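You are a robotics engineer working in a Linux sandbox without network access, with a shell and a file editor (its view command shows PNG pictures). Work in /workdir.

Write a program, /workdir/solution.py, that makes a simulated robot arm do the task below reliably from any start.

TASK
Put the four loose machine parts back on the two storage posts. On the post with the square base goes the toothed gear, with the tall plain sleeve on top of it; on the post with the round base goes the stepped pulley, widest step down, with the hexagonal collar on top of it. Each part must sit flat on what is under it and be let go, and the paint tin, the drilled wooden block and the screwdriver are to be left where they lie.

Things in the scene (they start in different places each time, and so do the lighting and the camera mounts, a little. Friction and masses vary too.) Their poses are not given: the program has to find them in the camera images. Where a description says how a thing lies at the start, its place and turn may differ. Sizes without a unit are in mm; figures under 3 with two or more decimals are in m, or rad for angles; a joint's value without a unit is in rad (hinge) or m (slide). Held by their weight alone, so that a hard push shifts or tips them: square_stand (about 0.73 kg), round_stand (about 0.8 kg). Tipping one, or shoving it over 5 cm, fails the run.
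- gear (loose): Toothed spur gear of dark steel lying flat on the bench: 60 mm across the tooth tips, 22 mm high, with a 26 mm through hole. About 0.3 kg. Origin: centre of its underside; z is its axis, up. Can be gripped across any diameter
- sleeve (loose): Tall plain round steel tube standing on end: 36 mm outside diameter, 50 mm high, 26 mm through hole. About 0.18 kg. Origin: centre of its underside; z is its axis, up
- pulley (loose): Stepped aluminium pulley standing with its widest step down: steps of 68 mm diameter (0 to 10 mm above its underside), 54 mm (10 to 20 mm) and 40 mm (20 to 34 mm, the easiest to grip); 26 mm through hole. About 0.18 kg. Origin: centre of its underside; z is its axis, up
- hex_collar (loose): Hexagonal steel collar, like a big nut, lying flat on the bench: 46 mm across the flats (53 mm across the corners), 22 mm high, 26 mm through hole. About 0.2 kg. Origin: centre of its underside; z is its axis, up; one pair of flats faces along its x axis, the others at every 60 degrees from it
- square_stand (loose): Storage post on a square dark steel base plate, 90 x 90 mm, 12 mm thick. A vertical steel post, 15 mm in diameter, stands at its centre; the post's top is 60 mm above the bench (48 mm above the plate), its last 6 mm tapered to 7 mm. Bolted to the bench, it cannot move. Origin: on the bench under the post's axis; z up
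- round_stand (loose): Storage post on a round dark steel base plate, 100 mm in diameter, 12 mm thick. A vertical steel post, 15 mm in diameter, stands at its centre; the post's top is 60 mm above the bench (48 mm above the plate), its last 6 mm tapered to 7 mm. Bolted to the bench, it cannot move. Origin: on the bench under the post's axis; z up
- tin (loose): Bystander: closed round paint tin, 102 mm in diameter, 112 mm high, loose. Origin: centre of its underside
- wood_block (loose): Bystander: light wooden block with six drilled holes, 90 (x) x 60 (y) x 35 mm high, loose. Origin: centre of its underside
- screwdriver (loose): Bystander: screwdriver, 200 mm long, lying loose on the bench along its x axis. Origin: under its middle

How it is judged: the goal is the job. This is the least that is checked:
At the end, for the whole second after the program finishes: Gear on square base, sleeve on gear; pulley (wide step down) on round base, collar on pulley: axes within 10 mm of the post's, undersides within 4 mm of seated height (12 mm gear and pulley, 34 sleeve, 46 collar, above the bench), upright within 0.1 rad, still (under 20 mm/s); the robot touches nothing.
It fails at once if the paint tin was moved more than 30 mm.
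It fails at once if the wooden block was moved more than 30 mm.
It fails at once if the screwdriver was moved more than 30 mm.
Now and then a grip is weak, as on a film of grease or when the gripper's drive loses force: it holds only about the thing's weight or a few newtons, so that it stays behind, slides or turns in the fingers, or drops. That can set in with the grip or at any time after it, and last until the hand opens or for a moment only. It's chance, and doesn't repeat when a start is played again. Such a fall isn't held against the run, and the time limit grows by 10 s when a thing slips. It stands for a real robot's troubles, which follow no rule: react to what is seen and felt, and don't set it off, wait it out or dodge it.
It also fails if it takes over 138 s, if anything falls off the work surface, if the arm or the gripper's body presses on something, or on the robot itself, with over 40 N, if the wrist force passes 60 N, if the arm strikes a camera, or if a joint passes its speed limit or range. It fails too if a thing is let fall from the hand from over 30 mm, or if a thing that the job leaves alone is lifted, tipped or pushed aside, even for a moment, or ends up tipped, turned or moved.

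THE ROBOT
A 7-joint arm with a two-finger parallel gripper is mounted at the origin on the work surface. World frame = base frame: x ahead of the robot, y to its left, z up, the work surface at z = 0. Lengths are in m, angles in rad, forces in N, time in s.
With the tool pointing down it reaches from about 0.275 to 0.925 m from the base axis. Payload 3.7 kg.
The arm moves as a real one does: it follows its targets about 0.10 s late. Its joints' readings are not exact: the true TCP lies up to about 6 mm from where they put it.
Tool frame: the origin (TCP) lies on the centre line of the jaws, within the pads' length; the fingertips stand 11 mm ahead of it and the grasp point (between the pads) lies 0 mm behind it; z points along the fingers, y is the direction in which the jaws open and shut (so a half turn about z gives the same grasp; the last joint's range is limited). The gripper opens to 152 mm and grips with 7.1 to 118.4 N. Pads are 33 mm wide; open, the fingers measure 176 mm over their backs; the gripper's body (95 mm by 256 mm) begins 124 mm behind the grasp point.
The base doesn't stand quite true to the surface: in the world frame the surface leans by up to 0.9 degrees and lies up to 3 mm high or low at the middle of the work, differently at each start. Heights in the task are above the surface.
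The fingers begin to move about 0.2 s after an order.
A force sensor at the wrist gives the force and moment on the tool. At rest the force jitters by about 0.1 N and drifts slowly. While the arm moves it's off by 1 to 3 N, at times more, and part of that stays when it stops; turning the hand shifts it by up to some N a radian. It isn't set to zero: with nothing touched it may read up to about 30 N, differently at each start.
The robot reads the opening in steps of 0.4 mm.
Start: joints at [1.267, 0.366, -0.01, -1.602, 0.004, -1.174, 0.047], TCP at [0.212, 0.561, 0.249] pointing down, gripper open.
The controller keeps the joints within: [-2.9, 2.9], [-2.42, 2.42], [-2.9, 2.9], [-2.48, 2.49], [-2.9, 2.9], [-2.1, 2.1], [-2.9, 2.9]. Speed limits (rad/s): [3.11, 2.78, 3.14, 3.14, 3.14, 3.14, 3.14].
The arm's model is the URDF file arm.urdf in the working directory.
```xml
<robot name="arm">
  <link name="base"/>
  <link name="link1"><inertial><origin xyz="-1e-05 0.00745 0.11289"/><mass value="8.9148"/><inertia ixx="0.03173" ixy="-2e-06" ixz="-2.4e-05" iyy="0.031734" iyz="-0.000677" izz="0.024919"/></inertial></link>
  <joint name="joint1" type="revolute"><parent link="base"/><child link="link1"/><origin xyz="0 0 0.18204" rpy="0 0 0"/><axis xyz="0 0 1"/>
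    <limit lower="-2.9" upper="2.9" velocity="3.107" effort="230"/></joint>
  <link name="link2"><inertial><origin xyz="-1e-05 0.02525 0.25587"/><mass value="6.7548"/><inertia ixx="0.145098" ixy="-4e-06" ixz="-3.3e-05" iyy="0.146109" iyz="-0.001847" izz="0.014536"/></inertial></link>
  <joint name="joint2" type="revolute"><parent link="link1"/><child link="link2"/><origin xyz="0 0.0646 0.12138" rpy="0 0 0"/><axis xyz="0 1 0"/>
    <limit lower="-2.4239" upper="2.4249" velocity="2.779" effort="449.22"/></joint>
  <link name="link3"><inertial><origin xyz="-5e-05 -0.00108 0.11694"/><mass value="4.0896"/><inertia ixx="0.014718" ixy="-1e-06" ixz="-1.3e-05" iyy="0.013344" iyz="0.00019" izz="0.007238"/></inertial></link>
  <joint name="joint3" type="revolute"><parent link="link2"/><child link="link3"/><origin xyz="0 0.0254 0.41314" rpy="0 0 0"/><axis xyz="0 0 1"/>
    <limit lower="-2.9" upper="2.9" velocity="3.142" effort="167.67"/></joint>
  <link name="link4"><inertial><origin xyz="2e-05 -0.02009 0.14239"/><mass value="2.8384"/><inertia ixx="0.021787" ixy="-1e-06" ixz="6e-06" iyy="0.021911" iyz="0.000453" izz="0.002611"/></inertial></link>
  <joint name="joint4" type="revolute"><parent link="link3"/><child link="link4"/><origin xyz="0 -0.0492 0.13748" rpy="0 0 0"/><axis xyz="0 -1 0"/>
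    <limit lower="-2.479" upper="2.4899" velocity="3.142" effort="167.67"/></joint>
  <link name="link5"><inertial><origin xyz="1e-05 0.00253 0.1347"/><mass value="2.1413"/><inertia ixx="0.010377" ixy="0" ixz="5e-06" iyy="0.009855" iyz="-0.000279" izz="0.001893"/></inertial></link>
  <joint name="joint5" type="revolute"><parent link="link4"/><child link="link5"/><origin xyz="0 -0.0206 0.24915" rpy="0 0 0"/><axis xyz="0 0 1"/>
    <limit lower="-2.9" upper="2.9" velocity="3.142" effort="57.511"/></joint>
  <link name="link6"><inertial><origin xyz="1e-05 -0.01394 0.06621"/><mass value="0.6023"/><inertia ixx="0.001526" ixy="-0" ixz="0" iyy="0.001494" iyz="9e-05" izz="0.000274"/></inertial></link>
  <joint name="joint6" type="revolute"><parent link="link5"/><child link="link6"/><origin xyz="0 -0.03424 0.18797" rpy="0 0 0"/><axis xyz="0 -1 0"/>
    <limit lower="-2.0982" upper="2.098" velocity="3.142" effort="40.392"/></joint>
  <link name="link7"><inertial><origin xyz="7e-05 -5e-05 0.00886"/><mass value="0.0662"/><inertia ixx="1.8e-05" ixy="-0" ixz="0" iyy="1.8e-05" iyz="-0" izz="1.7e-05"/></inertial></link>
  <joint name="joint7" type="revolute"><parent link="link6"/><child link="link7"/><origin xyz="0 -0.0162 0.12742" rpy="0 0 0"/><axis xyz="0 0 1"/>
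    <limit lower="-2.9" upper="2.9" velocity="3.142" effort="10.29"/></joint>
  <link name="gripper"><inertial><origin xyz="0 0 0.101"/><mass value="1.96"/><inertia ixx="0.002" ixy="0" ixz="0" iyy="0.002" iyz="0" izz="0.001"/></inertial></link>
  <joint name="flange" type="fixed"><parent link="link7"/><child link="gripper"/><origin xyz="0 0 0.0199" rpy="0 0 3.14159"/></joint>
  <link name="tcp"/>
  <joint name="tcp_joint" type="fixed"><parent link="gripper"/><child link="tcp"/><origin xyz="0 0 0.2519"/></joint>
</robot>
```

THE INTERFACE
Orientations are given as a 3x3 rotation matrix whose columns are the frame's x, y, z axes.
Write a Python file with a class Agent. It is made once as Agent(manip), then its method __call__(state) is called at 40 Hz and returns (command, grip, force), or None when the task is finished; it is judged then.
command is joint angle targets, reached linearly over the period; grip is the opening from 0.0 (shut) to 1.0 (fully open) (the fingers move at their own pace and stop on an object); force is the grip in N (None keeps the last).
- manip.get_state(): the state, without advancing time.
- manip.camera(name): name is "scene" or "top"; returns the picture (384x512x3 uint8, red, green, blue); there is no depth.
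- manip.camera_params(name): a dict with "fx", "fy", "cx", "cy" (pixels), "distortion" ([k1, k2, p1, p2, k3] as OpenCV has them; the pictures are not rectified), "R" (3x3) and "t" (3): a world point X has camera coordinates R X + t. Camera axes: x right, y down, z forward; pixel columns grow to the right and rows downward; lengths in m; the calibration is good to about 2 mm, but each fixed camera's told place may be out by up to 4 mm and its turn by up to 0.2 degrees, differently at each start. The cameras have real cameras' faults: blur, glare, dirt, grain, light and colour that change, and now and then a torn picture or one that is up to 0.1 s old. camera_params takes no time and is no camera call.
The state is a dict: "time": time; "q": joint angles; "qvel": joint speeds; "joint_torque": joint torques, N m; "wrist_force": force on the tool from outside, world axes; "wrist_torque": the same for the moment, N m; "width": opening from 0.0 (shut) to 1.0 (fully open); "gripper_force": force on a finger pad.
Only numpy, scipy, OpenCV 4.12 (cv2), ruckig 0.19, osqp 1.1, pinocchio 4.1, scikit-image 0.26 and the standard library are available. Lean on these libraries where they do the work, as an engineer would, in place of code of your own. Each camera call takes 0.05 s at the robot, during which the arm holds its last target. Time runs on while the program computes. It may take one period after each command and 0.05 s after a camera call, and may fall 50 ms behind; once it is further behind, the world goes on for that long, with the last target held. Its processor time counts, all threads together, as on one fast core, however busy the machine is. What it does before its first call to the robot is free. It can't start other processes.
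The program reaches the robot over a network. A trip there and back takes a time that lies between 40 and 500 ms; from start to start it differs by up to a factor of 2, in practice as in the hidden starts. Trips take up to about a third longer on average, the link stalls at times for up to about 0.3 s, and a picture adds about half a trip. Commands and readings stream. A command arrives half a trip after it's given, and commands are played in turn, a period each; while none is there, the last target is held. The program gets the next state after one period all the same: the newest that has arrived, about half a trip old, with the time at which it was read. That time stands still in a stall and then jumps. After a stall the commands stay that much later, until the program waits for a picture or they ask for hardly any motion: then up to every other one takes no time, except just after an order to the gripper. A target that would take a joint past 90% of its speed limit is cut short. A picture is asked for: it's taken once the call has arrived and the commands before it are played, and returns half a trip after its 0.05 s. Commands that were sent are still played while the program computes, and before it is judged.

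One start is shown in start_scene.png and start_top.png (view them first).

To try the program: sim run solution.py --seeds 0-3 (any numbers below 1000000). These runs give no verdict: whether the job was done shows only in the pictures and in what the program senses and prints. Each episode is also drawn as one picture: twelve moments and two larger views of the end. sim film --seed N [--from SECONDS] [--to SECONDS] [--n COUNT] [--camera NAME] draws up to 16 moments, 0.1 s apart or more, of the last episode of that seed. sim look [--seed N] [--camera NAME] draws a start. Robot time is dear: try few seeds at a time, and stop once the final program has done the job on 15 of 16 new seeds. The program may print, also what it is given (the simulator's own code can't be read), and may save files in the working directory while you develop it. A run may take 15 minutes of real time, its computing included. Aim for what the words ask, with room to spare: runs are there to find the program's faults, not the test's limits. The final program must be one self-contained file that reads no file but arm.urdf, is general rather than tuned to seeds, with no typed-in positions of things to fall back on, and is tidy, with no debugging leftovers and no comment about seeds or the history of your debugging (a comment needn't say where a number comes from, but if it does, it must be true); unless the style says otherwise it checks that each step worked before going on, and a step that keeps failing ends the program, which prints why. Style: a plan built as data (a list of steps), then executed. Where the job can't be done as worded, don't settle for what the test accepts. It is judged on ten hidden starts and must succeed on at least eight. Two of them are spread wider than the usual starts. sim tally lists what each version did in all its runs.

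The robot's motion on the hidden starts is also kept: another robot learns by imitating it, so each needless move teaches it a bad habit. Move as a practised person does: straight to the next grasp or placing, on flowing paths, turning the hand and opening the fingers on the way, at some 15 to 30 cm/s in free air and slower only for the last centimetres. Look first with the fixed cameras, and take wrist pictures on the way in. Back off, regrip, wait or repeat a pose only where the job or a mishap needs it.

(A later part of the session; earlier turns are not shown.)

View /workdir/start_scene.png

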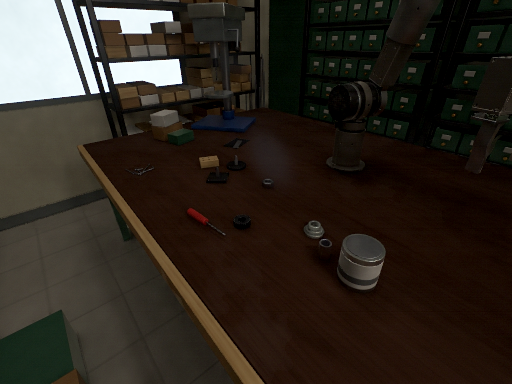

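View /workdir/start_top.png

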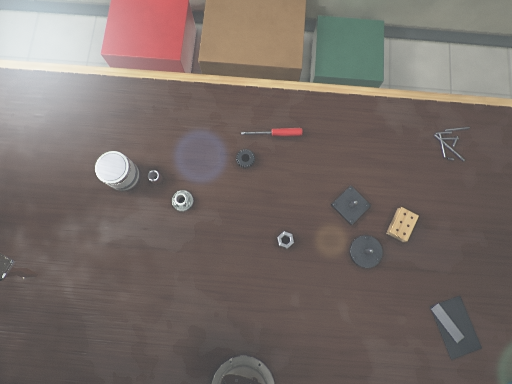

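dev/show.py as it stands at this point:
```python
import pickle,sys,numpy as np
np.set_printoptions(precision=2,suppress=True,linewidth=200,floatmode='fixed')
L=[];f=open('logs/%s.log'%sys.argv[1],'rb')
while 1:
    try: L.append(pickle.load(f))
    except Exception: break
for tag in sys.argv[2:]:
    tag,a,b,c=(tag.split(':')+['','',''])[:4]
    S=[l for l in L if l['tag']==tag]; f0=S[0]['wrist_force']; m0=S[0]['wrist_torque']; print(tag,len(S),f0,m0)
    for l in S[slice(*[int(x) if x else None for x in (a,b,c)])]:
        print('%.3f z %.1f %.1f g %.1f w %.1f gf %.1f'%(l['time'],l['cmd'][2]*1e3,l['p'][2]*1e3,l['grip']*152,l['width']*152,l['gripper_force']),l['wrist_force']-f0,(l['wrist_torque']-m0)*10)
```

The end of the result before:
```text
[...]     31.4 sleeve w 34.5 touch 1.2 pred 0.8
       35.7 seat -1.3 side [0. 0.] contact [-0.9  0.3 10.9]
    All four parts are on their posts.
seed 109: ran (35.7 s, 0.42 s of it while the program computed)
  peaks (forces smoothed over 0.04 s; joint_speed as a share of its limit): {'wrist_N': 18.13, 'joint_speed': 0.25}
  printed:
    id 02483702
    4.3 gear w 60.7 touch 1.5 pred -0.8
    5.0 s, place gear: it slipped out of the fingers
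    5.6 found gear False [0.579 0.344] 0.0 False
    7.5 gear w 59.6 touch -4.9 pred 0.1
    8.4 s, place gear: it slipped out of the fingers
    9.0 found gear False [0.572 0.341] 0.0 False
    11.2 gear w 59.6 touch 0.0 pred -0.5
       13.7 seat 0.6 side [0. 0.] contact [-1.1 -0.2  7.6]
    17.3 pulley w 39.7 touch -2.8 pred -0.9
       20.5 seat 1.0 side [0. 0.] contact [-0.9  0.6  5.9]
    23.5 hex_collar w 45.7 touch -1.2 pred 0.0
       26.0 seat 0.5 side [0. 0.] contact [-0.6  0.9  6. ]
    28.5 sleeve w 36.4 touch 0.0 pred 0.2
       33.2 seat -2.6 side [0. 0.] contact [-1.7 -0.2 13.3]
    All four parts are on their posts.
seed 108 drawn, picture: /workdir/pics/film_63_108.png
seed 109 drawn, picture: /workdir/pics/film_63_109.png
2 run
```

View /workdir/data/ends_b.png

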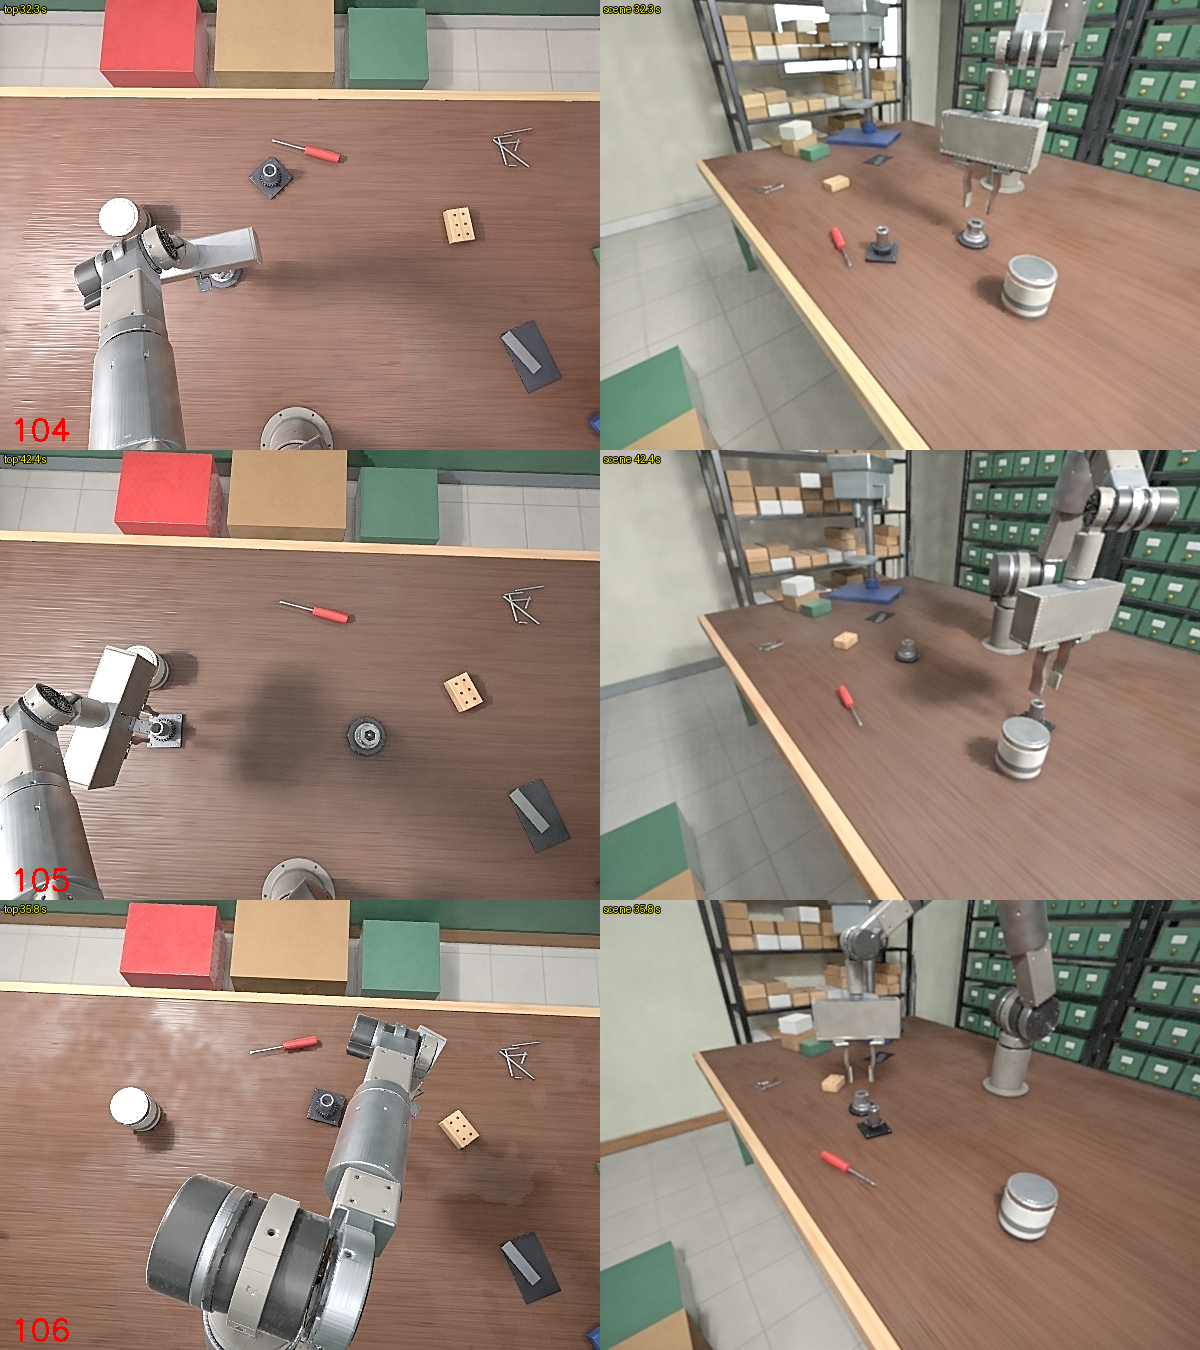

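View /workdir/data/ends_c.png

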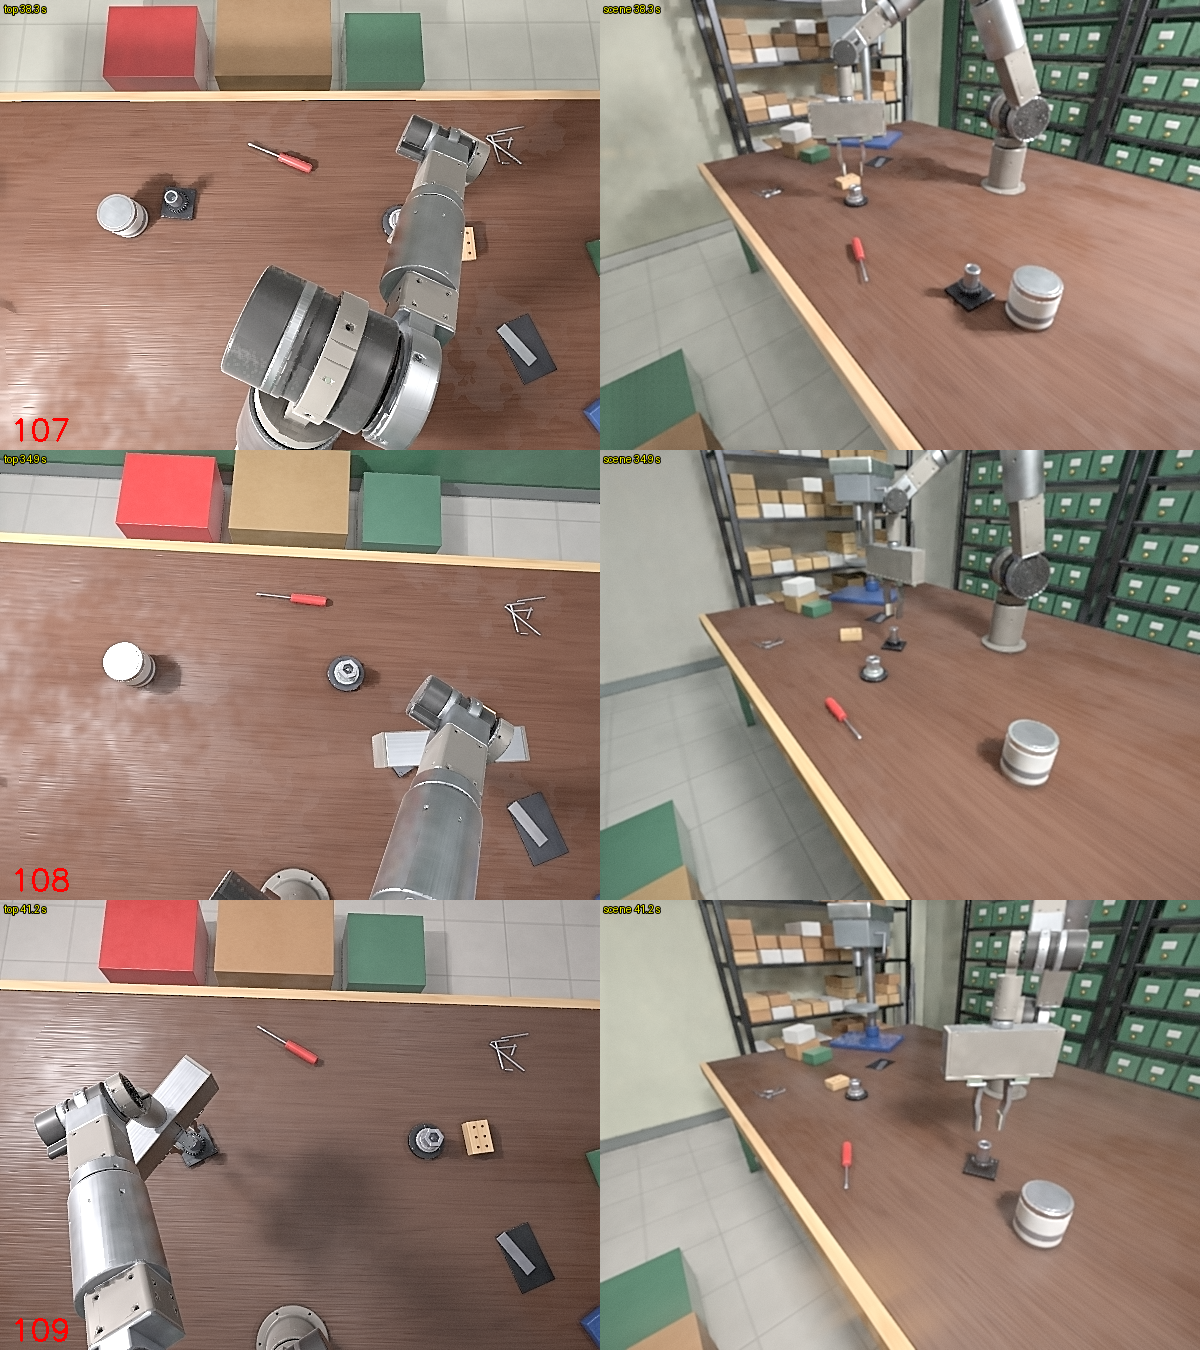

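```bash
cd /workdir && python3 dev/show.py 02483702 "gear close::" | awk 'NR<40' ; python3 - <<'E'
import pickle,numpy as np
np.set_printoptions(precision=2,suppress=True,linewidth=200,floatmode='fixed')
def load(i):
    L=[];f=open('logs/%s.log'%i,'rb')
    while 1:
        try: L.append(pickle.load(f))
        except Exception: return L
for i,spans in (('02483702',[(4.1,5.1),(7.3,8.5),(11.0,12.0)]),('01712303',[(4.6,5.6),(12.3,13.2)])):
    L=load(i)
    for a,b in spans:
        S=[l for l in L if a<=l['time']<=b]; f0=S[0]['wrist_force']; print(i,a)
        for l in S[::2]: print(' %.3f %s z %.1f %.1f w %.1f gf %.1f'%(l['time'],l['tag'],l['cmd'][2]*1e3,l['p'][2]*1e3,l['width']*152,l['gripper_force']),l['wrist_force']-f0)
E
```

```bash
cd /workdir && python3 dev/show.py 02483702 "hex_collar place:-40:" "hex_collar open:0:20" | cut -c1-110;  python3 dev/show.py 01712303 "hex_collar place:-30:" "hex_collar open:0:20" | cut -c1-110
```

```text
gear close 70 [-2.74  1.91 -5.82] [-0.17 -0.06  0.05]
3.733 z 16.4 19.7 g 76.0 w 88.1 gf 0.0 [0.00 0.00 0.00] [0.00 0.00 0.00]
3.767 z 16.4 18.2 g 74.5 w 88.1 gf 0.0 [-0.07  0.07 -0.66] [-0.03  0.11  0.01]
3.783 z 16.4 17.6 g 73.0 w 88.1 gf 0.0 [-0.08 -0.10 -0.39] [-0.18  0.05  0.02]
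3.808 z 16.4 17.0 g 71.5 w 88.1 gf 0.0 [-0.03  0.07 -0.09] [-0.07  0.10  0.00]
3.833 z 16.4 16.7 g 70.0 w 87.3 gf 0.0 [-0.27 -0.29 -0.08] [-0.03  0.09  0.08]
3.858 z 16.4 16.6 g 68.5 w 86.6 gf 0.0 [-0.18 -0.14  0.17] [0.02 0.01 0.04]
3.883 z 16.4 16.6 g 67.0 w 85.1 gf 0.0 [ 0.08 -0.06  0.90] [ 0.03 -0.21  0.11]
3.917 z 16.4 16.5 g 65.5 w 83.2 gf 0.0 [ 0.16 -0.13  0.50] [-0.12 -0.15 -0.17]
3.942 z 16.4 16.5 g 64.0 w 82.1 gf 0.0 [0.18 0.01 0.70] [-0.03 -0.30 -0.01]
3.958 z 16.4 16.5 g 62.5 w 81.0 gf 0.0 [ 0.22 -0.01  0.48] [ 0.11 -0.20  0.02]
3.992 z 16.4 16.4 g 61.0 w 79.1 gf 0.0 [ 0.23 -0.19  0.40] [-0.06 -0.21  0.05]
4.017 z 16.4 16.4 g 59.5 w 77.6 gf 0.0 [ 0.06 -0.30  0.24] [-0.15 -0.19 -0.08]
4.042 z 16.4 16.4 g 58.0 w 76.1 gf 0.0 [-0.03 -0.29  0.65] [-0.11 -0.24  0.06]
4.067 z 16.4 16.3 g 56.5 w 74.6 gf 0.0 [ 0.05 -0.39  0.41] [-0.06 -0.17 -0.00]
4.083 z 16.4 16.3 g 55.0 w 73.8 gf 0.0 [ 0.03 -0.26  0.49] [ 0.00 -0.21  0.11]
4.117 z 16.4 16.3 g 53.5 w 71.6 gf 0.0 [ 0.11 -0.31  0.20] [-0.10 -0.29 -0.06]
4.142 z 16.4 16.3 g 0.0 w 70.1 gf 0.0 [ 0.23 -0.18  0.38] [ 0.00 -0.18 -0.04]
4.167 z 16.4 16.2 g 0.0 w 68.6 gf 0.0 [ 0.33 -0.28  0.29] [-0.08 -0.22 -0.03]
4.183 z 16.4 16.2 g 0.0 w 67.8 gf 0.0 [ 0.05 -0.12  0.37] [ 0.16 -0.25  0.04]
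4.217 z 16.4 16.2 g 0.0 w 65.6 gf 0.0 [ 0.18 -0.21  0.62] [-0.09 -0.26 -0.16]
4.233 z 16.4 16.2 g 0.0 w 64.8 gf 0.0 [ 0.09 -0.16  0.36] [ 0.01 -0.24  0.05]
4.267 z 16.4 16.2 g 0.0 w 62.6 gf 0.7 [ 2.44 -1.65  0.13] [-2.78 -5.11  0.12]
4.292 z 16.4 16.2 g 0.0 w 61.1 gf 2.3 [ 0.73 -1.30  0.60] [-0.84 -0.59 -0.03]
6.942 z 16.7 20.9 g 76.0 w 88.1 gf 0.0 [-0.18  0.35 -0.07] [ 0.20 -0.18  0.01]
6.975 z 16.7 19.3 g 74.5 w 88.1 gf 0.0 [-0.12  0.15 -0.58] [-0.00  0.02  0.06]
6.992 z 16.7 18.7 g 73.0 w 88.1 gf 0.0 [-0.29 -0.06 -0.38] [-0.04  0.16 -0.09]
7.017 z 16.7 18.0 g 71.5 w 88.1 gf 0.0 [-0.21  0.09 -0.15] [-0.17  0.19  0.10]
7.050 z 16.7 17.4 g 70.0 w 87.0 gf 0.0 [-0.23  0.03 -0.11] [-0.12  0.04  0.01]
7.075 z 16.7 17.2 g 68.5 w 85.8 gf 0.0 [ 0.04 -0.20  0.13] [-0.06  0.00 -0.10]
7.100 z 16.7 17.2 g 67.0 w 84.7 gf 0.0 [ 0.12 -0.17  0.75] [-0.07 -0.16 -0.01]
7.125 z 16.7 17.1 g 65.5 w 83.2 gf 0.0 [ 0.09 -0.03  0.37] [-0.09 -0.20 -0.07]
7.150 z 16.7 17.1 g 64.0 w 82.1 gf 0.0 [ 0.06 -0.05  0.64] [ 0.11 -0.22 -0.01]
7.175 z 16.7 17.0 g 62.5 w 80.6 gf 0.0 [0.08 0.05 0.52] [ 0.10 -0.27 -0.07]
7.200 z 16.7 16.9 g 61.0 w 79.1 gf 0.0 [-0.17 -0.14  0.44] [ 0.03 -0.28 -0.07]
7.225 z 16.7 16.9 g 59.5 w 77.6 gf 0.0 [-0.22 -0.17  0.35] [ 0.02 -0.20 -0.07]
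7.242 z 16.7 16.9 g 58.0 w 76.5 gf 0.0 [-0.24  0.05  0.53] [ 0.19 -0.20  0.05]
7.275 z 16.7 16.8 g 56.5 w 74.6 gf 0.0 [ 0.02 -0.07  0.66] [ 0.05 -0.23 -0.10]
7.292 z 16.7 16.8 g 55.0 w 73.8 gf 0.0 [-0.07 -0.08  0.58] [ 0.10 -0.14  0.08]
02483702 4.1
 4.117 gear close z 16.4 16.3 w 71.6 gf 0.0 [0.00 0.00 0.00]
 4.167 gear close z 16.4 16.2 w 68.6 gf 0.0 [0.22 0.02 0.09]
 4.217 gear close z 16.4 16.2 w 65.6 gf 0.0 [0.07 0.10 0.42]
 4.267 gear close z 16.4 16.2 w 62.6 gf 0.7 [ 2.33 -1.34 -0.07]
 4.317 gear place z 16.4 16.2 w 60.7 gf 14.0 [-0.12 -0.00  0.38]
 4.367 gear place z 16.7 16.2 w 60.7 gf 14.0 [-0.07  0.32  0.39]
 4.417 gear place z 17.8 16.1 w 60.7 gf 14.0 [-0.18  0.24  0.49]
 4.467 gear place z 20.4 16.1 w 60.7 gf 14.0 [-0.23  0.15  0.54]
 4.508 gear place z 24.8 16.2 w 59.6 gf 13.9 [-0.12  0.42  0.29]
 4.558 gear place z 30.8 16.1 w 59.6 gf 14.0 [-0.24  0.24  0.39]
 4.608 gear place z 38.1 16.2 w 59.6 gf 14.0 [ 2.29  1.43 -1.18]
 4.667 gear place z 46.1 17.8 w 59.6 gf 14.0 [ 0.89  0.51 -2.74]
 4.708 gear place z 54.0 21.0 w 59.6 gf 14.0 [ 0.24  0.44 -3.36]
 4.758 gear place z 61.1 27.5 w 54.0 gf 0.0 [ 3.85 -3.95 -1.70]
 4.817 gear place z 66.9 38.0 w 27.4 gf 0.0 [ 1.17  1.91 -0.33]
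 4.867 gear place z 71.5 48.5 w 10.1 gf 0.0 [ 1.07  2.14 -0.34]
 4.908 gear place z 74.8 57.4 w 4.1 gf 0.0 [2.76 1.59 1.80]
 4.958 gear place z 76.9 66.2 w 1.5 gf 0.0 [1.86 2.37 2.18]
 5.017 gear place z 77.7 73.6 w 0.4 gf 0.0 [0.61 0.43 2.20]
 5.067 gear find z 77.7 77.7 w 0.4 gf 0.0 [-0.43 -0.69  1.24]
02483702 7.3
 7.325 gear close z 16.7 16.7 w 71.6 gf 0.0 [0.00 0.00 0.00]
 7.375 gear close z 16.7 16.7 w 68.6 gf 1.7 [-0.07  0.81  0.89]
 7.417 gear close z 16.7 16.6 w 66.3 gf 0.3 [-0.89  0.36  1.14]
 7.475 gear close z 16.7 16.6 w 62.6 gf 0.5 [-1.87  1.72  1.09]
 7.517 gear close z 16.7 16.6 w 60.3 gf 0.3 [-0.67  0.37  0.94]
 7.575 gear place z 16.8 16.6 w 59.6 gf 14.0 [0.41 0.14 0.77]
 7.617 gear place z 17.4 16.6 w 59.6 gf 14.0 [0.25 0.01 0.72]
 7.667 gear place z 19.3 16.6 w 59.6 gf 14.0 [ 0.50 -0.11  1.13]
 7.717 gear place z 22.7 16.6 w 59.6 gf 14.0 [0.25 0.05 1.10]
 7.775 gear place z 28.0 16.6 w 59.6 gf 14.0 [0.44 0.11 0.96]
 7.808 gear place z 34.7 16.6 w 59.6 gf 14.0 [0.08 0.06 0.95]
 7.808 gear place z 42.4 16.6 w 59.6 gf 14.0 [0.08 0.06 0.95]
 7.808 gear place z 50.5 16.6 w 59.6 gf 14.0 [0.08 0.06 0.95]
 7.967 gear place z 58.0 20.7 w 59.6 gf 14.0 [-0.16 -0.40 -2.97]
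 8.025 gear place z 65.4 22.9 w 59.6 gf 14.0 [ 1.12  1.00 -5.09]
 8.067 gear place z 72.8 25.6 w 59.6 gf 14.0 [-0.90 -1.07 -7.33]
 8.117 gear place z 79.9 31.6 w 59.6 gf 14.0 [-1.20 -0.34 -4.56]
 8.167 gear place z 86.2 40.2 w 52.5 gf 0.0 [ 0.40  0.88 -0.43]
 8.225 gear place z 90.8 52.3 w 25.9 gf 0.0 [2.26 1.31 1.26]
 8.267 gear place z 94.0 61.0 w 10.9 gf 0.0 [3.60 2.19 0.42]
 8.325 gear place z 96.0 71.5 w 3.4 gf 0.0 [2.75 1.06 0.89]
 8.375 gear place z 97.2 79.3 w 1.1 gf 0.0 [0.99 1.00 0.32]
 8.417 gear place z 97.6 85.3 w 0.4 gf 0.0 [-0.62  0.66 -0.43]
 8.475 gear find z 97.6 92.9 w 0.4 gf 0.0 [-0.44 -0.79  0.57]
02483702 11.0
 11.017 gear close z 16.5 16.6 w 71.6 gf 0.0 [0.00 0.00 0.00]
 11.067 gear close z 16.5 16.6 w 68.6 gf 0.0 [ 0.03 -0.23  0.16]
 11.117 gear close z 16.5 16.6 w 65.6 gf 0.0 [-0.01 -0.20  0.00]
 11.158 gear close z 16.5 16.5 w 63.3 gf 0.0 [-0.02 -0.33  0.12]
 11.217 gear place z 16.5 16.5 w 59.6 gf 14.5 [-0.04  0.03  0.66]
 11.267 gear place z 16.8 16.5 w 59.6 gf 14.0 [ 0.52 -0.81  2.51]
 11.308 gear place z 17.9 16.4 w 59.6 gf 14.0 [ 0.83 -1.06  2.61]
 11.358 gear place z 20.5 16.5 w 59.6 gf 14.0 [ 0.83 -1.08  2.97]
 11.408 gear place z 24.9 16.5 w 59.6 gf 14.0 [ 0.96 -1.23  3.26]
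 11.458 gear place z 30.9 16.5 w 59.6 gf 14.0 [ 0.94 -1.27  3.57]
 11.508 gear place z 38.1 16.5 w 59.6 gf 14.0 [3.26 0.57 0.80]
 11.558 gear place z 46.0 17.5 w 59.6 gf 14.0 [ 0.83  1.05 -5.31]
 11.617 gear place z 53.7 21.7 w 59.6 gf 14.0 [ 0.04 -0.94 -5.74]
 11.658 gear place z 61.1 27.0 w 59.6 gf 14.0 [-1.50 -0.84 -6.39]
 11.717 gear place z 68.5 37.2 w 59.6 gf 14.0 [ 0.76  0.29 -3.77]
 11.758 gear place z 75.9 45.7 w 59.6 gf 14.0 [-0.92 -0.80 -5.24]
 11.817 gear place z 83.0 58.3 w 59.6 gf 14.0 [ 4.25  2.74 -2.55]
 11.858 gear place z 89.2 66.2 w 59.6 gf 14.0 [ 3.03  2.78 -2.20]
 11.917 gear place z 94.2 75.7 w 59.6 gf 14.0 [ 1.28  0.81 -2.70]
 11.967 gear place z 98.0 83.1 w 59.6 gf 14.0 [ 0.42  0.70 -3.27]
01712303 4.6
 4.617 pulley close z 37.1 37.1 w 51.0 gf 0.0 [0.00 0.00 0.00]
 4.667 pulley close z 37.1 37.1 w 48.0 gf 0.0 [0.10 0.00 0.08]
 4.717 pulley close z 37.1 37.1 w 45.0 gf 0.0 [-0.05  0.13  0.09]
 4.767 pulley close z 37.1 37.0 w 42.0 gf 0.1 [0.01 0.09 0.14]
 4.817 pulley place z 37.1 37.0 w 39.4 gf 14.4 [-0.44 -0.06  0.34]
 4.867 pulley place z 37.4 37.1 w 39.0 gf 14.0 [-0.20  0.20  0.05]
 4.917 pulley place z 38.5 37.1 w 39.0 gf 14.0 [-0.20  0.18  0.14]
 4.967 pulley place z 41.1 37.0 w 39.0 gf 14.0 [-0.12  0.03  0.01]
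 5.017 pulley place z 45.5 37.1 w 39.0 gf 13.7 [ 0.00 -0.23  0.36]
 5.067 pulley place z 51.6 37.0 w 38.6 gf 14.0 [ 0.14 -0.51  0.17]
 5.117 pulley place z 59.4 37.1 w 38.6 gf 14.0 [ 2.25  0.90 -1.44]
 5.167 pulley place z 68.4 38.2 w 38.6 gf 14.0 [ 1.60  0.19 -2.89]
 5.217 pulley place z 77.1 41.8 w 38.2 gf 13.8 [-2.05 -0.19 -4.10]
 5.267 pulley place z 83.8 48.7 w 21.0 gf 0.0 [-1.70 -0.81 -2.51]
 5.317 pulley place z 88.7 57.8 w 7.5 gf 0.0 [-1.04  1.61 -0.45]
 5.367 pulley place z 92.2 67.4 w 2.6 gf 0.0 [-1.16  3.09  1.26]
 5.417 pulley place z 94.4 76.1 w 0.7 gf 0.0 [0.26 1.27 0.53]
 5.467 pulley place z 95.6 83.1 w 0.4 gf 0.0 [-0.15 -0.55  1.25]
 5.517 pulley find z 95.9 88.3 w 0.4 gf 0.0 [-0.11 -1.75  1.68]
 5.567 pulley find z 95.9 91.8 w 0.4 gf 0.0 [ 0.19 -0.59  1.78]
01712303 12.3
 12.308 pulley close z 37.5 37.3 w 49.5 gf 0.0 [0.00 0.00 0.00]
 12.358 pulley close z 37.5 37.2 w 46.5 gf 0.0 [0.03 0.06 0.14]
 12.408 pulley close z 37.5 37.2 w 43.5 gf 0.0 [-0.06  0.10 -0.04]
 12.458 pulley close z 37.5 37.2 w 40.5 gf 0.2 [-1.18 -0.43 -0.28]
 12.508 pulley place z 37.5 37.2 w 39.4 gf 14.0 [-0.11 -0.07 -0.17]
 12.558 pulley place z 38.2 37.2 w 39.4 gf 14.0 [-0.27 -0.07 -0.17]
 12.608 pulley place z 40.0 37.3 w 39.4 gf 14.0 [-0.30 -0.02 -0.15]
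 12.658 pulley place z 43.5 37.3 w 39.4 gf 14.0 [-0.23 -0.21 -0.10]
 12.708 pulley place z 48.7 37.2 w 39.4 gf 14.0 [-0.15  0.12 -0.10]
 12.758 pulley place z 55.7 37.2 w 39.4 gf 14.0 [-0.44 -0.03 -0.25]
 12.808 pulley place z 64.3 37.8 w 39.4 gf 14.0 [ 0.98  0.33 -3.84]
 12.858 pulley place z 73.1 40.3 w 39.4 gf 14.0 [-0.23 -0.36 -4.87]
 12.908 pulley place z 80.9 45.7 w 39.4 gf 14.0 [-1.55 -1.04 -4.97]
 12.958 pulley place z 87.6 53.8 w 39.4 gf 14.0 [-1.34  0.85 -3.68]
 13.008 pulley place z 93.5 63.2 w 39.4 gf 14.0 [-1.27  1.65 -2.27]
 13.058 pulley place z 98.6 72.4 w 39.4 gf 14.0 [-0.91  2.10 -0.96]
 13.108 pulley place z 103.1 80.4 w 39.4 gf 14.0 [-0.83  2.53 -1.43]
 13.158 pulley place z 107.2 87.2 w 39.4 gf 14.0 [ 0.16  0.15 -0.91]
```

```text
hex_collar place 102 [-1.99  1.17 -5.26] [-0.34 -0.07  0.07]
25.017 z 92.8 114.6 g 0.0 w 45.7 gf 14.0 [-0.54 -1.74  0.32] [-1.47  1.41  0.09]
25.042 z 91.0 110.6 g 0.0 w 45.7 gf 14.0 [-2.26 -0.73 -1.80] [0.04 3.02 0.06]
25.067 z 89.5 106.8 g 0.0 w 45.7 gf 14.0 [-1.33 -0.11 -2.68] [0.06 2.14 0.27]
25.092 z 88.4 103.4 g 0.0 w 45.7 gf 14.0 [-1.06  0.31 -2.58] [0.07 1.15 0.16]
25.117 z 87.5 100.3 g 0.0 w 45.7 gf 14.0 [-0.19 -0.01 -2.74] [0.58 0.62 0.02]
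25.142 z 86.7 97.6 g 0.0 w 45.7 gf 14.0 [ 0.07 -0.27 -3.13] [ 0.39 -0.04  0.17]
25.158 z 85.9 96.1 g 0.0 w 45.7 gf 14.0 [ 0.28 -0.14 -3.07] [ 0.18 -0.91  0.17]
25.183 z 85.1 93.9 g 0.0 w 45.7 gf 14.0 [ 0.59  0.09 -2.34] [ 0.51 -1.07  0.12]
25.217 z 84.4 91.5 g 0.0 w 45.7 gf 14.0 [-0.05  0.85 -2.90] [ 1.03 -0.40  0.11]
25.242 z 83.6 90.0 g 0.0 w 45.7 gf 14.0 [-0.57  1.18 -3.09] [ 1.38 -0.11  0.16]
25.258 z 82.9 89.2 g 0.0 w 45.7 gf 14.0 [-0.53  0.97 -3.04] [1.63 0.41 0.18]
25.292 z 82.1 87.9 g 0.0 w 45.7 gf 14.0 [-0.40  1.04 -2.48] [1.81 0.57 0.13]
25.308 z 81.4 87.3 g 0.0 w 45.7 gf 14.0 [-0.72  1.21 -2.43] [1.80 0.67 0.10]
25.342 z 80.6 86.3 g 0.0 w 45.7 gf 14.0 [-0.42  1.03 -2.65] [1.66 0.61 0.09]
25.358 z 79.9 85.9 g 0.0 w 45.7 gf 14.0 [-0.49  0.99 -2.34] [1.69 0.64 0.07]
25.383 z 79.1 85.2 g 0.0 w 45.7 gf 14.0 [-0.37  1.01 -1.88] [1.74 0.56 0.14]
25.408 z 78.4 84.6 g 0.0 w 45.7 gf 14.0 [-0.78  1.06 -1.86] [1.67 0.53 0.10]
25.433 z 77.8 83.9 g 0.0 w 45.7 gf 14.0 [-0.38  0.70 -2.14] [1.56 0.34 0.17]
25.467 z 77.4 82.9 g 0.0 w 45.7 gf 9.0 [-0.17  0.74 -1.98] [1.50 0.41 0.13]
25.492 z 76.6 82.1 g 0.0 w 45.7 gf 9.0 [-0.04  0.93 -1.65] [1.48 0.49 0.13]
25.517 z 75.9 81.3 g 0.0 w 45.7 gf 9.0 [-0.43  0.99 -1.66] [1.51 0.44 0.10]
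25.533 z 75.2 80.7 g 0.0 w 45.7 gf 9.0 [-0.50  1.14 -1.95] [1.53 0.48 0.08]
25.558 z 74.4 79.8 g 0.0 w 45.7 gf 9.0 [-0.84  1.04 -1.77] [1.66 0.40 0.13]
25.583 z 73.6 79.0 g 0.0 w 45.7 gf 9.0 [-0.85  0.98 -1.64] [1.63 0.65 0.15]
25.617 z 72.8 78.0 g 0.0 w 45.7 gf 9.0 [-0.43  1.14 -1.67] [1.54 0.55 0.14]
25.642 z 72.1 77.2 g 0.0 w 45.7 gf 9.0 [-0.60  1.24 -1.67] [1.64 0.53 0.20]
25.667 z 71.5 76.4 g 0.0 w 45.7 gf 9.0 [-0.37  0.74 -1.57] [1.60 0.40 0.09]
25.683 z 71.0 75.9 g 0.0 w 45.7 gf 9.0 [-0.02  0.99 -1.65] [1.71 0.50 0.19]
25.708 z 70.7 75.1 g 0.0 w 45.7 gf 9.0 [-0.37  0.91 -1.44] [1.58 0.46 0.13]
25.733 z 70.3 74.2 g 0.0 w 45.7 gf 9.0 [-0.51  0.81 -1.99] [1.55 0.43 0.23]
25.767 z 70.0 73.1 g 0.0 w 45.7 gf 9.0 [-0.52  1.21 -2.03] [1.43 0.33 0.08]
25.792 z 69.7 72.4 g 0.0 w 45.7 gf 9.0 [-0.19  1.44 -2.28] [1.48 0.37 0.15]
25.817 z 69.4 71.7 g 0.0 w 45.7 gf 9.0 [-0.08  1.33 -2.29] [1.53 0.31 0.07]
25.842 z 69.1 71.0 g 0.0 w 45.7 gf 9.0 [-0.06  1.32 -2.30] [1.51 0.45 0.02]
25.858 z 68.8 70.7 g 0.0 w 45.7 gf 9.0 [ 0.04  0.84 -2.11] [1.60 0.44 0.06]
25.892 z 68.5 70.1 g 0.0 w 45.7 gf 9.0 [-0.44  0.87 -1.99] [1.56 0.48 0.14]
25.917 z 68.2 69.8 g 0.0 w 45.7 gf 9.0 [-0.56  1.07 -2.05] [1.60 0.56 0.14]
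25.933 z 67.9 69.6 g 0.0 w 45.7 gf 9.0 [-0.43  0.80 -1.74] [1.64 0.54 0.17]
25.967 z 67.6 69.3 g 0.0 w 45.7 gf 9.0 [-0.21  0.94 -2.06] [1.67 0.47 0.15]
25.983 z 67.3 69.1 g 0.0 w 45.7 gf 9.0 [-0.43  1.19 -2.08] [1.53 0.41 0.22]
hex_collar open 11 [-2.99  3.03 -1.34] [-0.05  0.02  0.07]
26.017 z 67.4 68.8 g 62.0 w 45.7 gf 9.0 [0.00 0.00 0.00] [0.00 0.00 0.00]
26.042 z 67.5 68.8 g 62.0 w 45.7 gf 9.0 [-0.68  0.77  7.71] [3.08 2.28 0.08]
26.067 z 68.0 68.7 g 62.0 w 45.7 gf 9.0 [-0.96  1.41 13.16] [ 5.33  3.11 -0.04]
26.092 z 68.5 68.7 g 62.0 w 45.7 gf 9.0 [-1.11  1.35 13.84] [ 5.17  3.66 -0.04]
26.117 z 69.0 68.7 g 62.0 w 45.7 gf 9.0 [-0.97  1.33 13.40] [ 5.24  3.15 -0.06]
26.133 z 69.3 68.7 g 62.0 w 45.7 gf 9.0 [-1.00  1.30 13.67] [ 5.16  3.51 -0.03]
26.158 z 69.4 68.7 g 62.0 w 45.7 gf 9.0 [-0.86  1.38 13.59] [ 5.32  3.22 -0.07]
26.183 z 69.4 68.7 g 62.0 w 45.7 gf 9.0 [-0.87  1.43 13.52] [ 5.11  3.29 -0.03]
26.217 z 69.4 68.7 g 62.0 w 45.7 gf 9.0 [-0.70  1.39 13.57] [ 5.20  3.33 -0.02]
26.242 z 69.4 68.7 g 62.0 w 45.7 gf 9.0 [-0.92  1.40 13.50] [ 5.29  3.29 -0.04]
26.267 z 69.4 68.6 g 62.0 w 46.1 gf 0.0 [ 1.08 -1.28 -1.27] [-1.73 -1.11  0.03]
hex_collar place 104 [ 5.03  3.58 -6.80] [-0.15 -0.23  0.02]
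27.033 z 74.5 79.6 g 0.0 w 45.7 gf 9.0 [ 0.08  0.06 -1.97] [2.68 1.25 0.24]
27.058 z 73.7 78.8 g 0.0 w 45.7 gf 9.0 [ 0.02  0.28 -2.01] [2.76 1.36 0.19]
27.083 z 72.9 78.2 g 0.0 w 45.7 gf 9.0 [ 0.08  0.22 -1.92] [2.64 1.42 0.14]
27.108 z 72.3 77.8 g 0.0 w 45.7 gf 9.0 [-0.20  0.21 -1.92] [2.77 1.54 0.21]
27.133 z 71.9 77.4 g 0.0 w 45.7 gf 9.0 [-0.11  0.48 -1.56] [2.81 1.60 0.15]
27.158 z 71.6 77.1 g 0.0 w 45.7 gf 9.0 [ 0.21  0.33 -0.89] [2.71 1.59 0.17]
27.183 z 71.3 76.8 g 0.0 w 45.7 gf 9.0 [-0.06  0.12 -0.72] [2.71 1.30 0.24]
27.208 z 70.7 76.3 g 0.0 w 45.7 gf 9.0 [ 0.10  0.06 -1.02] [2.08 1.39 0.22]
27.233 z 70.3 75.8 g 0.0 w 45.7 gf 9.0 [ 0.42  0.20 -1.04] [2.48 1.11 0.23]
27.258 z 70.0 75.1 g 0.0 w 45.7 gf 9.0 [-0.02  0.44 -0.98] [2.86 1.04 0.16]
27.283 z 69.7 74.3 g 0.0 w 45.7 gf 9.0 [-0.04  0.42 -0.89] [2.81 1.03 0.23]
27.308 z 69.4 73.5 g 0.0 w 45.7 gf 9.0 [ 0.03  0.57 -1.34] [3.02 1.08 0.17]
27.333 z 69.1 72.8 g 0.0 w 45.7 gf 9.0 [-0.07  0.29 -1.48] [2.88 1.15 0.13]
27.358 z 68.8 72.2 g 0.0 w 45.7 gf 9.0 [-0.18  0.25 -1.44] [2.94 1.43 0.11]
27.383 z 68.5 71.6 g 0.0 w 45.7 gf 9.0 [ 0.04  0.42 -1.41] [2.72 1.42 0.20]
27.408 z 68.2 71.1 g 0.0 w 45.7 gf 9.0 [ 0.25  0.44 -1.36] [2.66 1.35 0.25]
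27.433 z 68.2 70.6 g 0.0 w 45.7 gf 9.0 [-0.03  0.53 -1.48] [2.78 1.27 0.23]
27.458 z 68.2 70.2 g 0.0 w 45.7 gf 9.0 [ 0.09  0.38 -1.65] [2.77 1.30 0.21]
27.483 z 67.9 69.8 g 0.0 w 45.7 gf 9.0 [ 0.02  0.37 -1.54] [2.69 1.28 0.26]
27.508 z 67.6 69.5 g 0.0 w 45.7 gf 9.0 [ 0.11  0.37 -1.47] [2.78 1.20 0.17]
27.533 z 67.3 69.2 g 0.0 w 45.7 gf 9.0 [ 0.26  0.37 -1.32] [2.76 1.32 0.17]
27.558 z 67.0 68.9 g 0.0 w 45.7 gf 9.0 [ 0.01  0.34 -1.45] [2.67 1.30 0.15]
27.583 z 66.7 68.6 g 0.0 w 45.7 gf 9.0 [-0.12  0.32 -1.61] [2.77 1.30 0.17]
27.608 z 66.4 68.4 g 0.0 w 45.7 gf 9.0 [-0.23  0.60 -1.58] [2.75 1.34 0.18]
27.633 z 66.1 68.1 g 0.0 w 45.7 gf 9.0 [ 0.08  0.43 -0.98] [2.67 1.23 0.27]
27.658 z 66.0 68.0 g 0.0 w 45.7 gf 9.0 [-0.13  0.64 -1.17] [2.72 1.28 0.19]
27.683 z 65.7 67.7 g 0.0 w 45.7 gf 9.0 [-0.06  0.37 -1.12] [2.67 1.26 0.21]
27.708 z 65.5 67.5 g 0.0 w 45.7 gf 9.0 [-0.11  0.45 -0.89] [2.59 1.23 0.17]
27.733 z 65.3 67.3 g 0.0 w 45.7 gf 9.0 [-0.16  0.47 -1.19] [2.84 1.27 0.18]
27.758 z 65.0 67.0 g 0.0 w 45.7 gf 9.0 [-0.08  0.38 -1.04] [2.66 1.15 0.23]
hex_collar open 13 [3.29 5.53 5.68] [0.49 0.35 0.03]
27.783 z 65.1 66.8 g 62.0 w 45.7 gf 9.0 [0.00 0.00 0.00] [0.00 0.00 0.00]
27.808 z 65.2 66.8 g 62.0 w 45.7 gf 9.0 [-0.07 -0.01  5.03] [ 1.42  1.57 -0.01]
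27.833 z 65.7 66.7 g 62.0 w 45.7 gf 9.0 [0.33 0.08 6.08] [1.76 0.93 0.05]
27.858 z 66.3 66.7 g 62.0 w 45.7 gf 9.0 [-0.05  0.33  6.79] [1.94 1.25 0.04]
27.883 z 66.9 66.7 g 62.0 w 45.7 gf 9.0 [-0.14  0.29  7.29] [ 2.09  1.35 -0.03]
27.908 z 67.3 66.6 g 62.0 w 45.7 gf 9.0 [-0.21  0.19  6.37] [2.32 2.11 0.02]
27.933 z 67.5 66.6 g 62.0 w 45.7 gf 9.0 [-1.37  0.35  6.69] [2.87 5.40 0.10]
27.958 z 67.5 66.5 g 62.0 w 45.7 gf 9.0 [-1.47  0.42  6.42] [ 2.18  4.59 -0.02]
27.983 z 67.5 66.6 g 62.0 w 45.7 gf 9.0 [-0.97  0.24  5.88] [ 1.90  3.54 -0.01]
28.008 z 67.5 66.6 g 62.0 w 45.7 gf 9.0 [-1.04  0.10  5.69] [1.65 3.70 0.05]
28.033 z 67.5 66.5 g 62.0 w 45.7 gf 9.0 [-0.89  0.27  5.60] [ 1.92  3.39 -0.01]
28.058 z 67.5 66.5 g 62.0 w 45.7 gf 9.0 [-1.01  0.04  5.57] [1.82 3.66 0.02]
28.083 z 67.5 66.5 g 62.0 w 46.1 gf 0.0 [  2.97  -2.04 -10.58] [-4.32 -5.91  0.10]
```

```bash
cd /workdir && python3 - <<'E'
import pickle,numpy as np,glob,itertools,os
np.set_printoptions(precision=1,suppress=True,linewidth=220,floatmode='fixed')
def load(p):
    L=[];f=open(p,'rb')
    while 1:
        try: L.append(pickle.load(f))
        except Exception: return L
for p in sorted(glob.glob('logs/*.log'),key=os.path.getmtime):
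    L=load(p)
    if not L or 'tag' not in L[0]: continue
    G=[(k,list(g)) for k,g in itertools.groupby(L,key=lambda l:l['tag'])]
    out=[]
    for (k,a),(k2,b) in zip(G,G[1:]):
        if k.endswith('place') and k2.endswith('open'):
            b=[l for l in b if l['gripper_force']>1]
            if len(a)<30 or not b: continue
            base=np.median([l['wrist_force'][2] for l in a[-20:-6]])
            pk=max(l['wrist_force'][2] for l in a[-6:]+b)-base
            out.append('%s %.1f'%(k[:3],pk))
            if pk<8: print('   ',p,k,np.array([l['wrist_force'][2]-base for l in a[-25:]+b]))
    print(p,out)
E
```

```text
logs/05972540.log ['pul 20.1', 'gea 22.0', 'sle 20.7', 'hex 20.0']
logs/03194458.log ['gea 15.0', 'pul 19.6', 'hex 19.7', 'sle 20.6']
logs/00996701.log ['pul 20.1', 'gea 20.4', 'sle 21.2', 'hex 18.5']
logs/01041458.log ['pul 20.7', 'hex 18.0', 'gea 22.5', 'sle 20.8']
logs/01241264.log ['gea 24.5', 'pul 23.5', 'hex 21.3', 'sle 21.9']
logs/03841446.log ['gea 22.4', 'pul 21.2', 'hex 20.1', 'sle 19.9']
logs/06131387.log ['gea 22.4', 'pul 21.1', 'sle 19.4', 'hex 18.6']
logs/04292407.log ['pul 20.0', 'gea 22.3', 'hex 18.3', 'sle 20.2']
logs/02404397.log ['pul 20.1', 'hex 19.4', 'gea 16.4', 'sle 18.1']
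logs/02897058.log ['pul 20.0', 'hex 19.1', 'gea 20.1', 'sle 16.1']
logs/02218787.log ['gea 21.2', 'sle 19.9', 'pul 19.9', 'hex 16.5']
logs/01812165.log ['gea 20.0', 'pul 19.5', 'hex 20.4', 'sle 20.9']
    logs/01337902.log pulley place [ 0.4  0.4  0.6  0.4  0.7  0.5  0.3  0.2 -0.0  0.0 -0.4 -0.2 -0.6 -0.5  0.0  0.1 -0.2  0.1 -0.5 -0.8  1.4 -0.2  0.7  1.8  2.5  3.3  4.7  5.0  5.5  6.1  6.5  6.7  7.1  7.2  7.2  6.9  6.5]
logs/01337902.log ['gea 14.7', 'sle 18.5', 'pul 7.2']
logs/01328321.log ['pul 10.6', 'gea 21.8', 'sle 16.8']
    logs/00501886.log pulley place [ 1.2  2.5  4.0  3.6  3.0  2.9  2.7  1.5  1.6  1.2  0.4 -0.9 -3.6 -1.1 -1.1 -0.8  0.0 -0.1 -0.0  0.2  1.0  1.1  1.2  1.2  0.7  2.9 -0.3  0.6  0.6 -0.3  0.5  0.9  0.8  0.4  0.7  0.7  0.1 -0.0 -0.3  1.6  0.7  0.6]
    logs/00501886.log pulley place [-0.1 -0.2  0.1 -0.0 -0.2  0.2 -0.0  0.3  0.0  0.1 -0.1 -0.1 -0.4 -0.5 -0.8 -0.3  1.0  1.9  1.8  0.9  1.3  1.3  1.0  1.1  0.6  5.2  4.7  3.4  2.8  1.6  1.0  0.9  0.8  2.1  1.2  1.7]
    logs/00501886.log sleeve place [-0.5 -0.4 -0.2 -0.2  0.3  0.3  0.1  0.5  0.4  0.0  0.1 -0.0 -0.2 -0.2  0.0 -0.5 -0.7 -0.7 -0.9 -0.5 -1.0 -0.9 -0.9 -0.9 -0.7 -0.9 -0.9 -0.8 -1.1 -1.1 -1.2 -1.0 -0.9 -0.7 -0.9 -0.9 -1.0 -1.0]
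logs/00501886.log ['gea 23.1', 'pul 2.9', 'pul 5.2', 'sle -0.5']
logs/04514409.log ['pul 21.0', 'gea 19.4', 'hex 19.7', 'sle 21.0']
logs/01221780.log ['pul 17.3', 'gea 20.9', 'hex 14.0', 'sle 14.2']
    logs/01185513.log pulley place [-0.3 -0.1 -0.1 -0.2 -0.2  0.2  0.3  0.4  0.7  1.0  0.2  0.0 -0.0 -0.3 -0.5 -0.7 -0.2 -0.3 -0.3 -0.2 -0.4  0.2 -0.2  1.8  1.2  5.3  5.3  5.6  5.8  5.6  6.1  5.3  5.5  5.0  5.2  5.0]
logs/01185513.log ['pul 6.1', 'gea 19.3']
    logs/00529532.log sleeve place [-0.5 -0.3  0.0  0.0  0.1  0.2 -0.1  0.2  0.1  0.1 -0.0 -0.5 -0.0  0.1  0.1  0.0 -0.1 -0.2 -0.5  0.0 -0.2 -0.2 -0.2 -0.2 -0.2 -0.3 -0.1 -0.2 -0.1  0.1 -0.1 -0.1 -0.1  0.1 -0.2]
logs/00529532.log ['gea 10.4', 'sle 0.1']
    logs/00470969.log pulley place [-0.1 -0.4 -0.0  0.3  0.8  0.9  0.7  0.8  0.5  0.1  0.4 -0.1  0.1 -0.5 -0.4 -0.4 -0.3 -0.6 -0.6 -1.1  1.8  1.3  1.9  3.4  5.2  6.0  6.8  6.5  6.7  7.1  6.9  6.8  6.8  7.0  6.8  6.8  6.6]
    logs/00470969.log sleeve place [-0.5 -0.4 -0.1 -0.2 -0.0 -0.1  0.0  0.2 -0.0 -0.0 -0.3 -0.0 -0.1  0.1  0.2  0.0  0.0  0.2 -0.1  0.1  0.0 -0.1 -0.5 -0.2 -0.4 -0.8 -0.6 -0.5  0.2  0.7  1.0  1.2  1.1  1.0  1.1  1.2  1.3]
logs/00470969.log ['pul 7.1', 'gea 21.3', 'sle 1.3']
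logs/01466860.log ['gea 22.3', 'pul 21.9', 'pul 23.8', 'sle 8.1', 'hex 8.8', 'hex 22.9']
logs/01712303.log ['pul 19.9', 'gea 21.0', 'hex 21.2', 'sle 20.2']
logs/02483702.log ['gea 20.9', 'pul 18.9', 'hex 19.5', 'sle 20.7']
```

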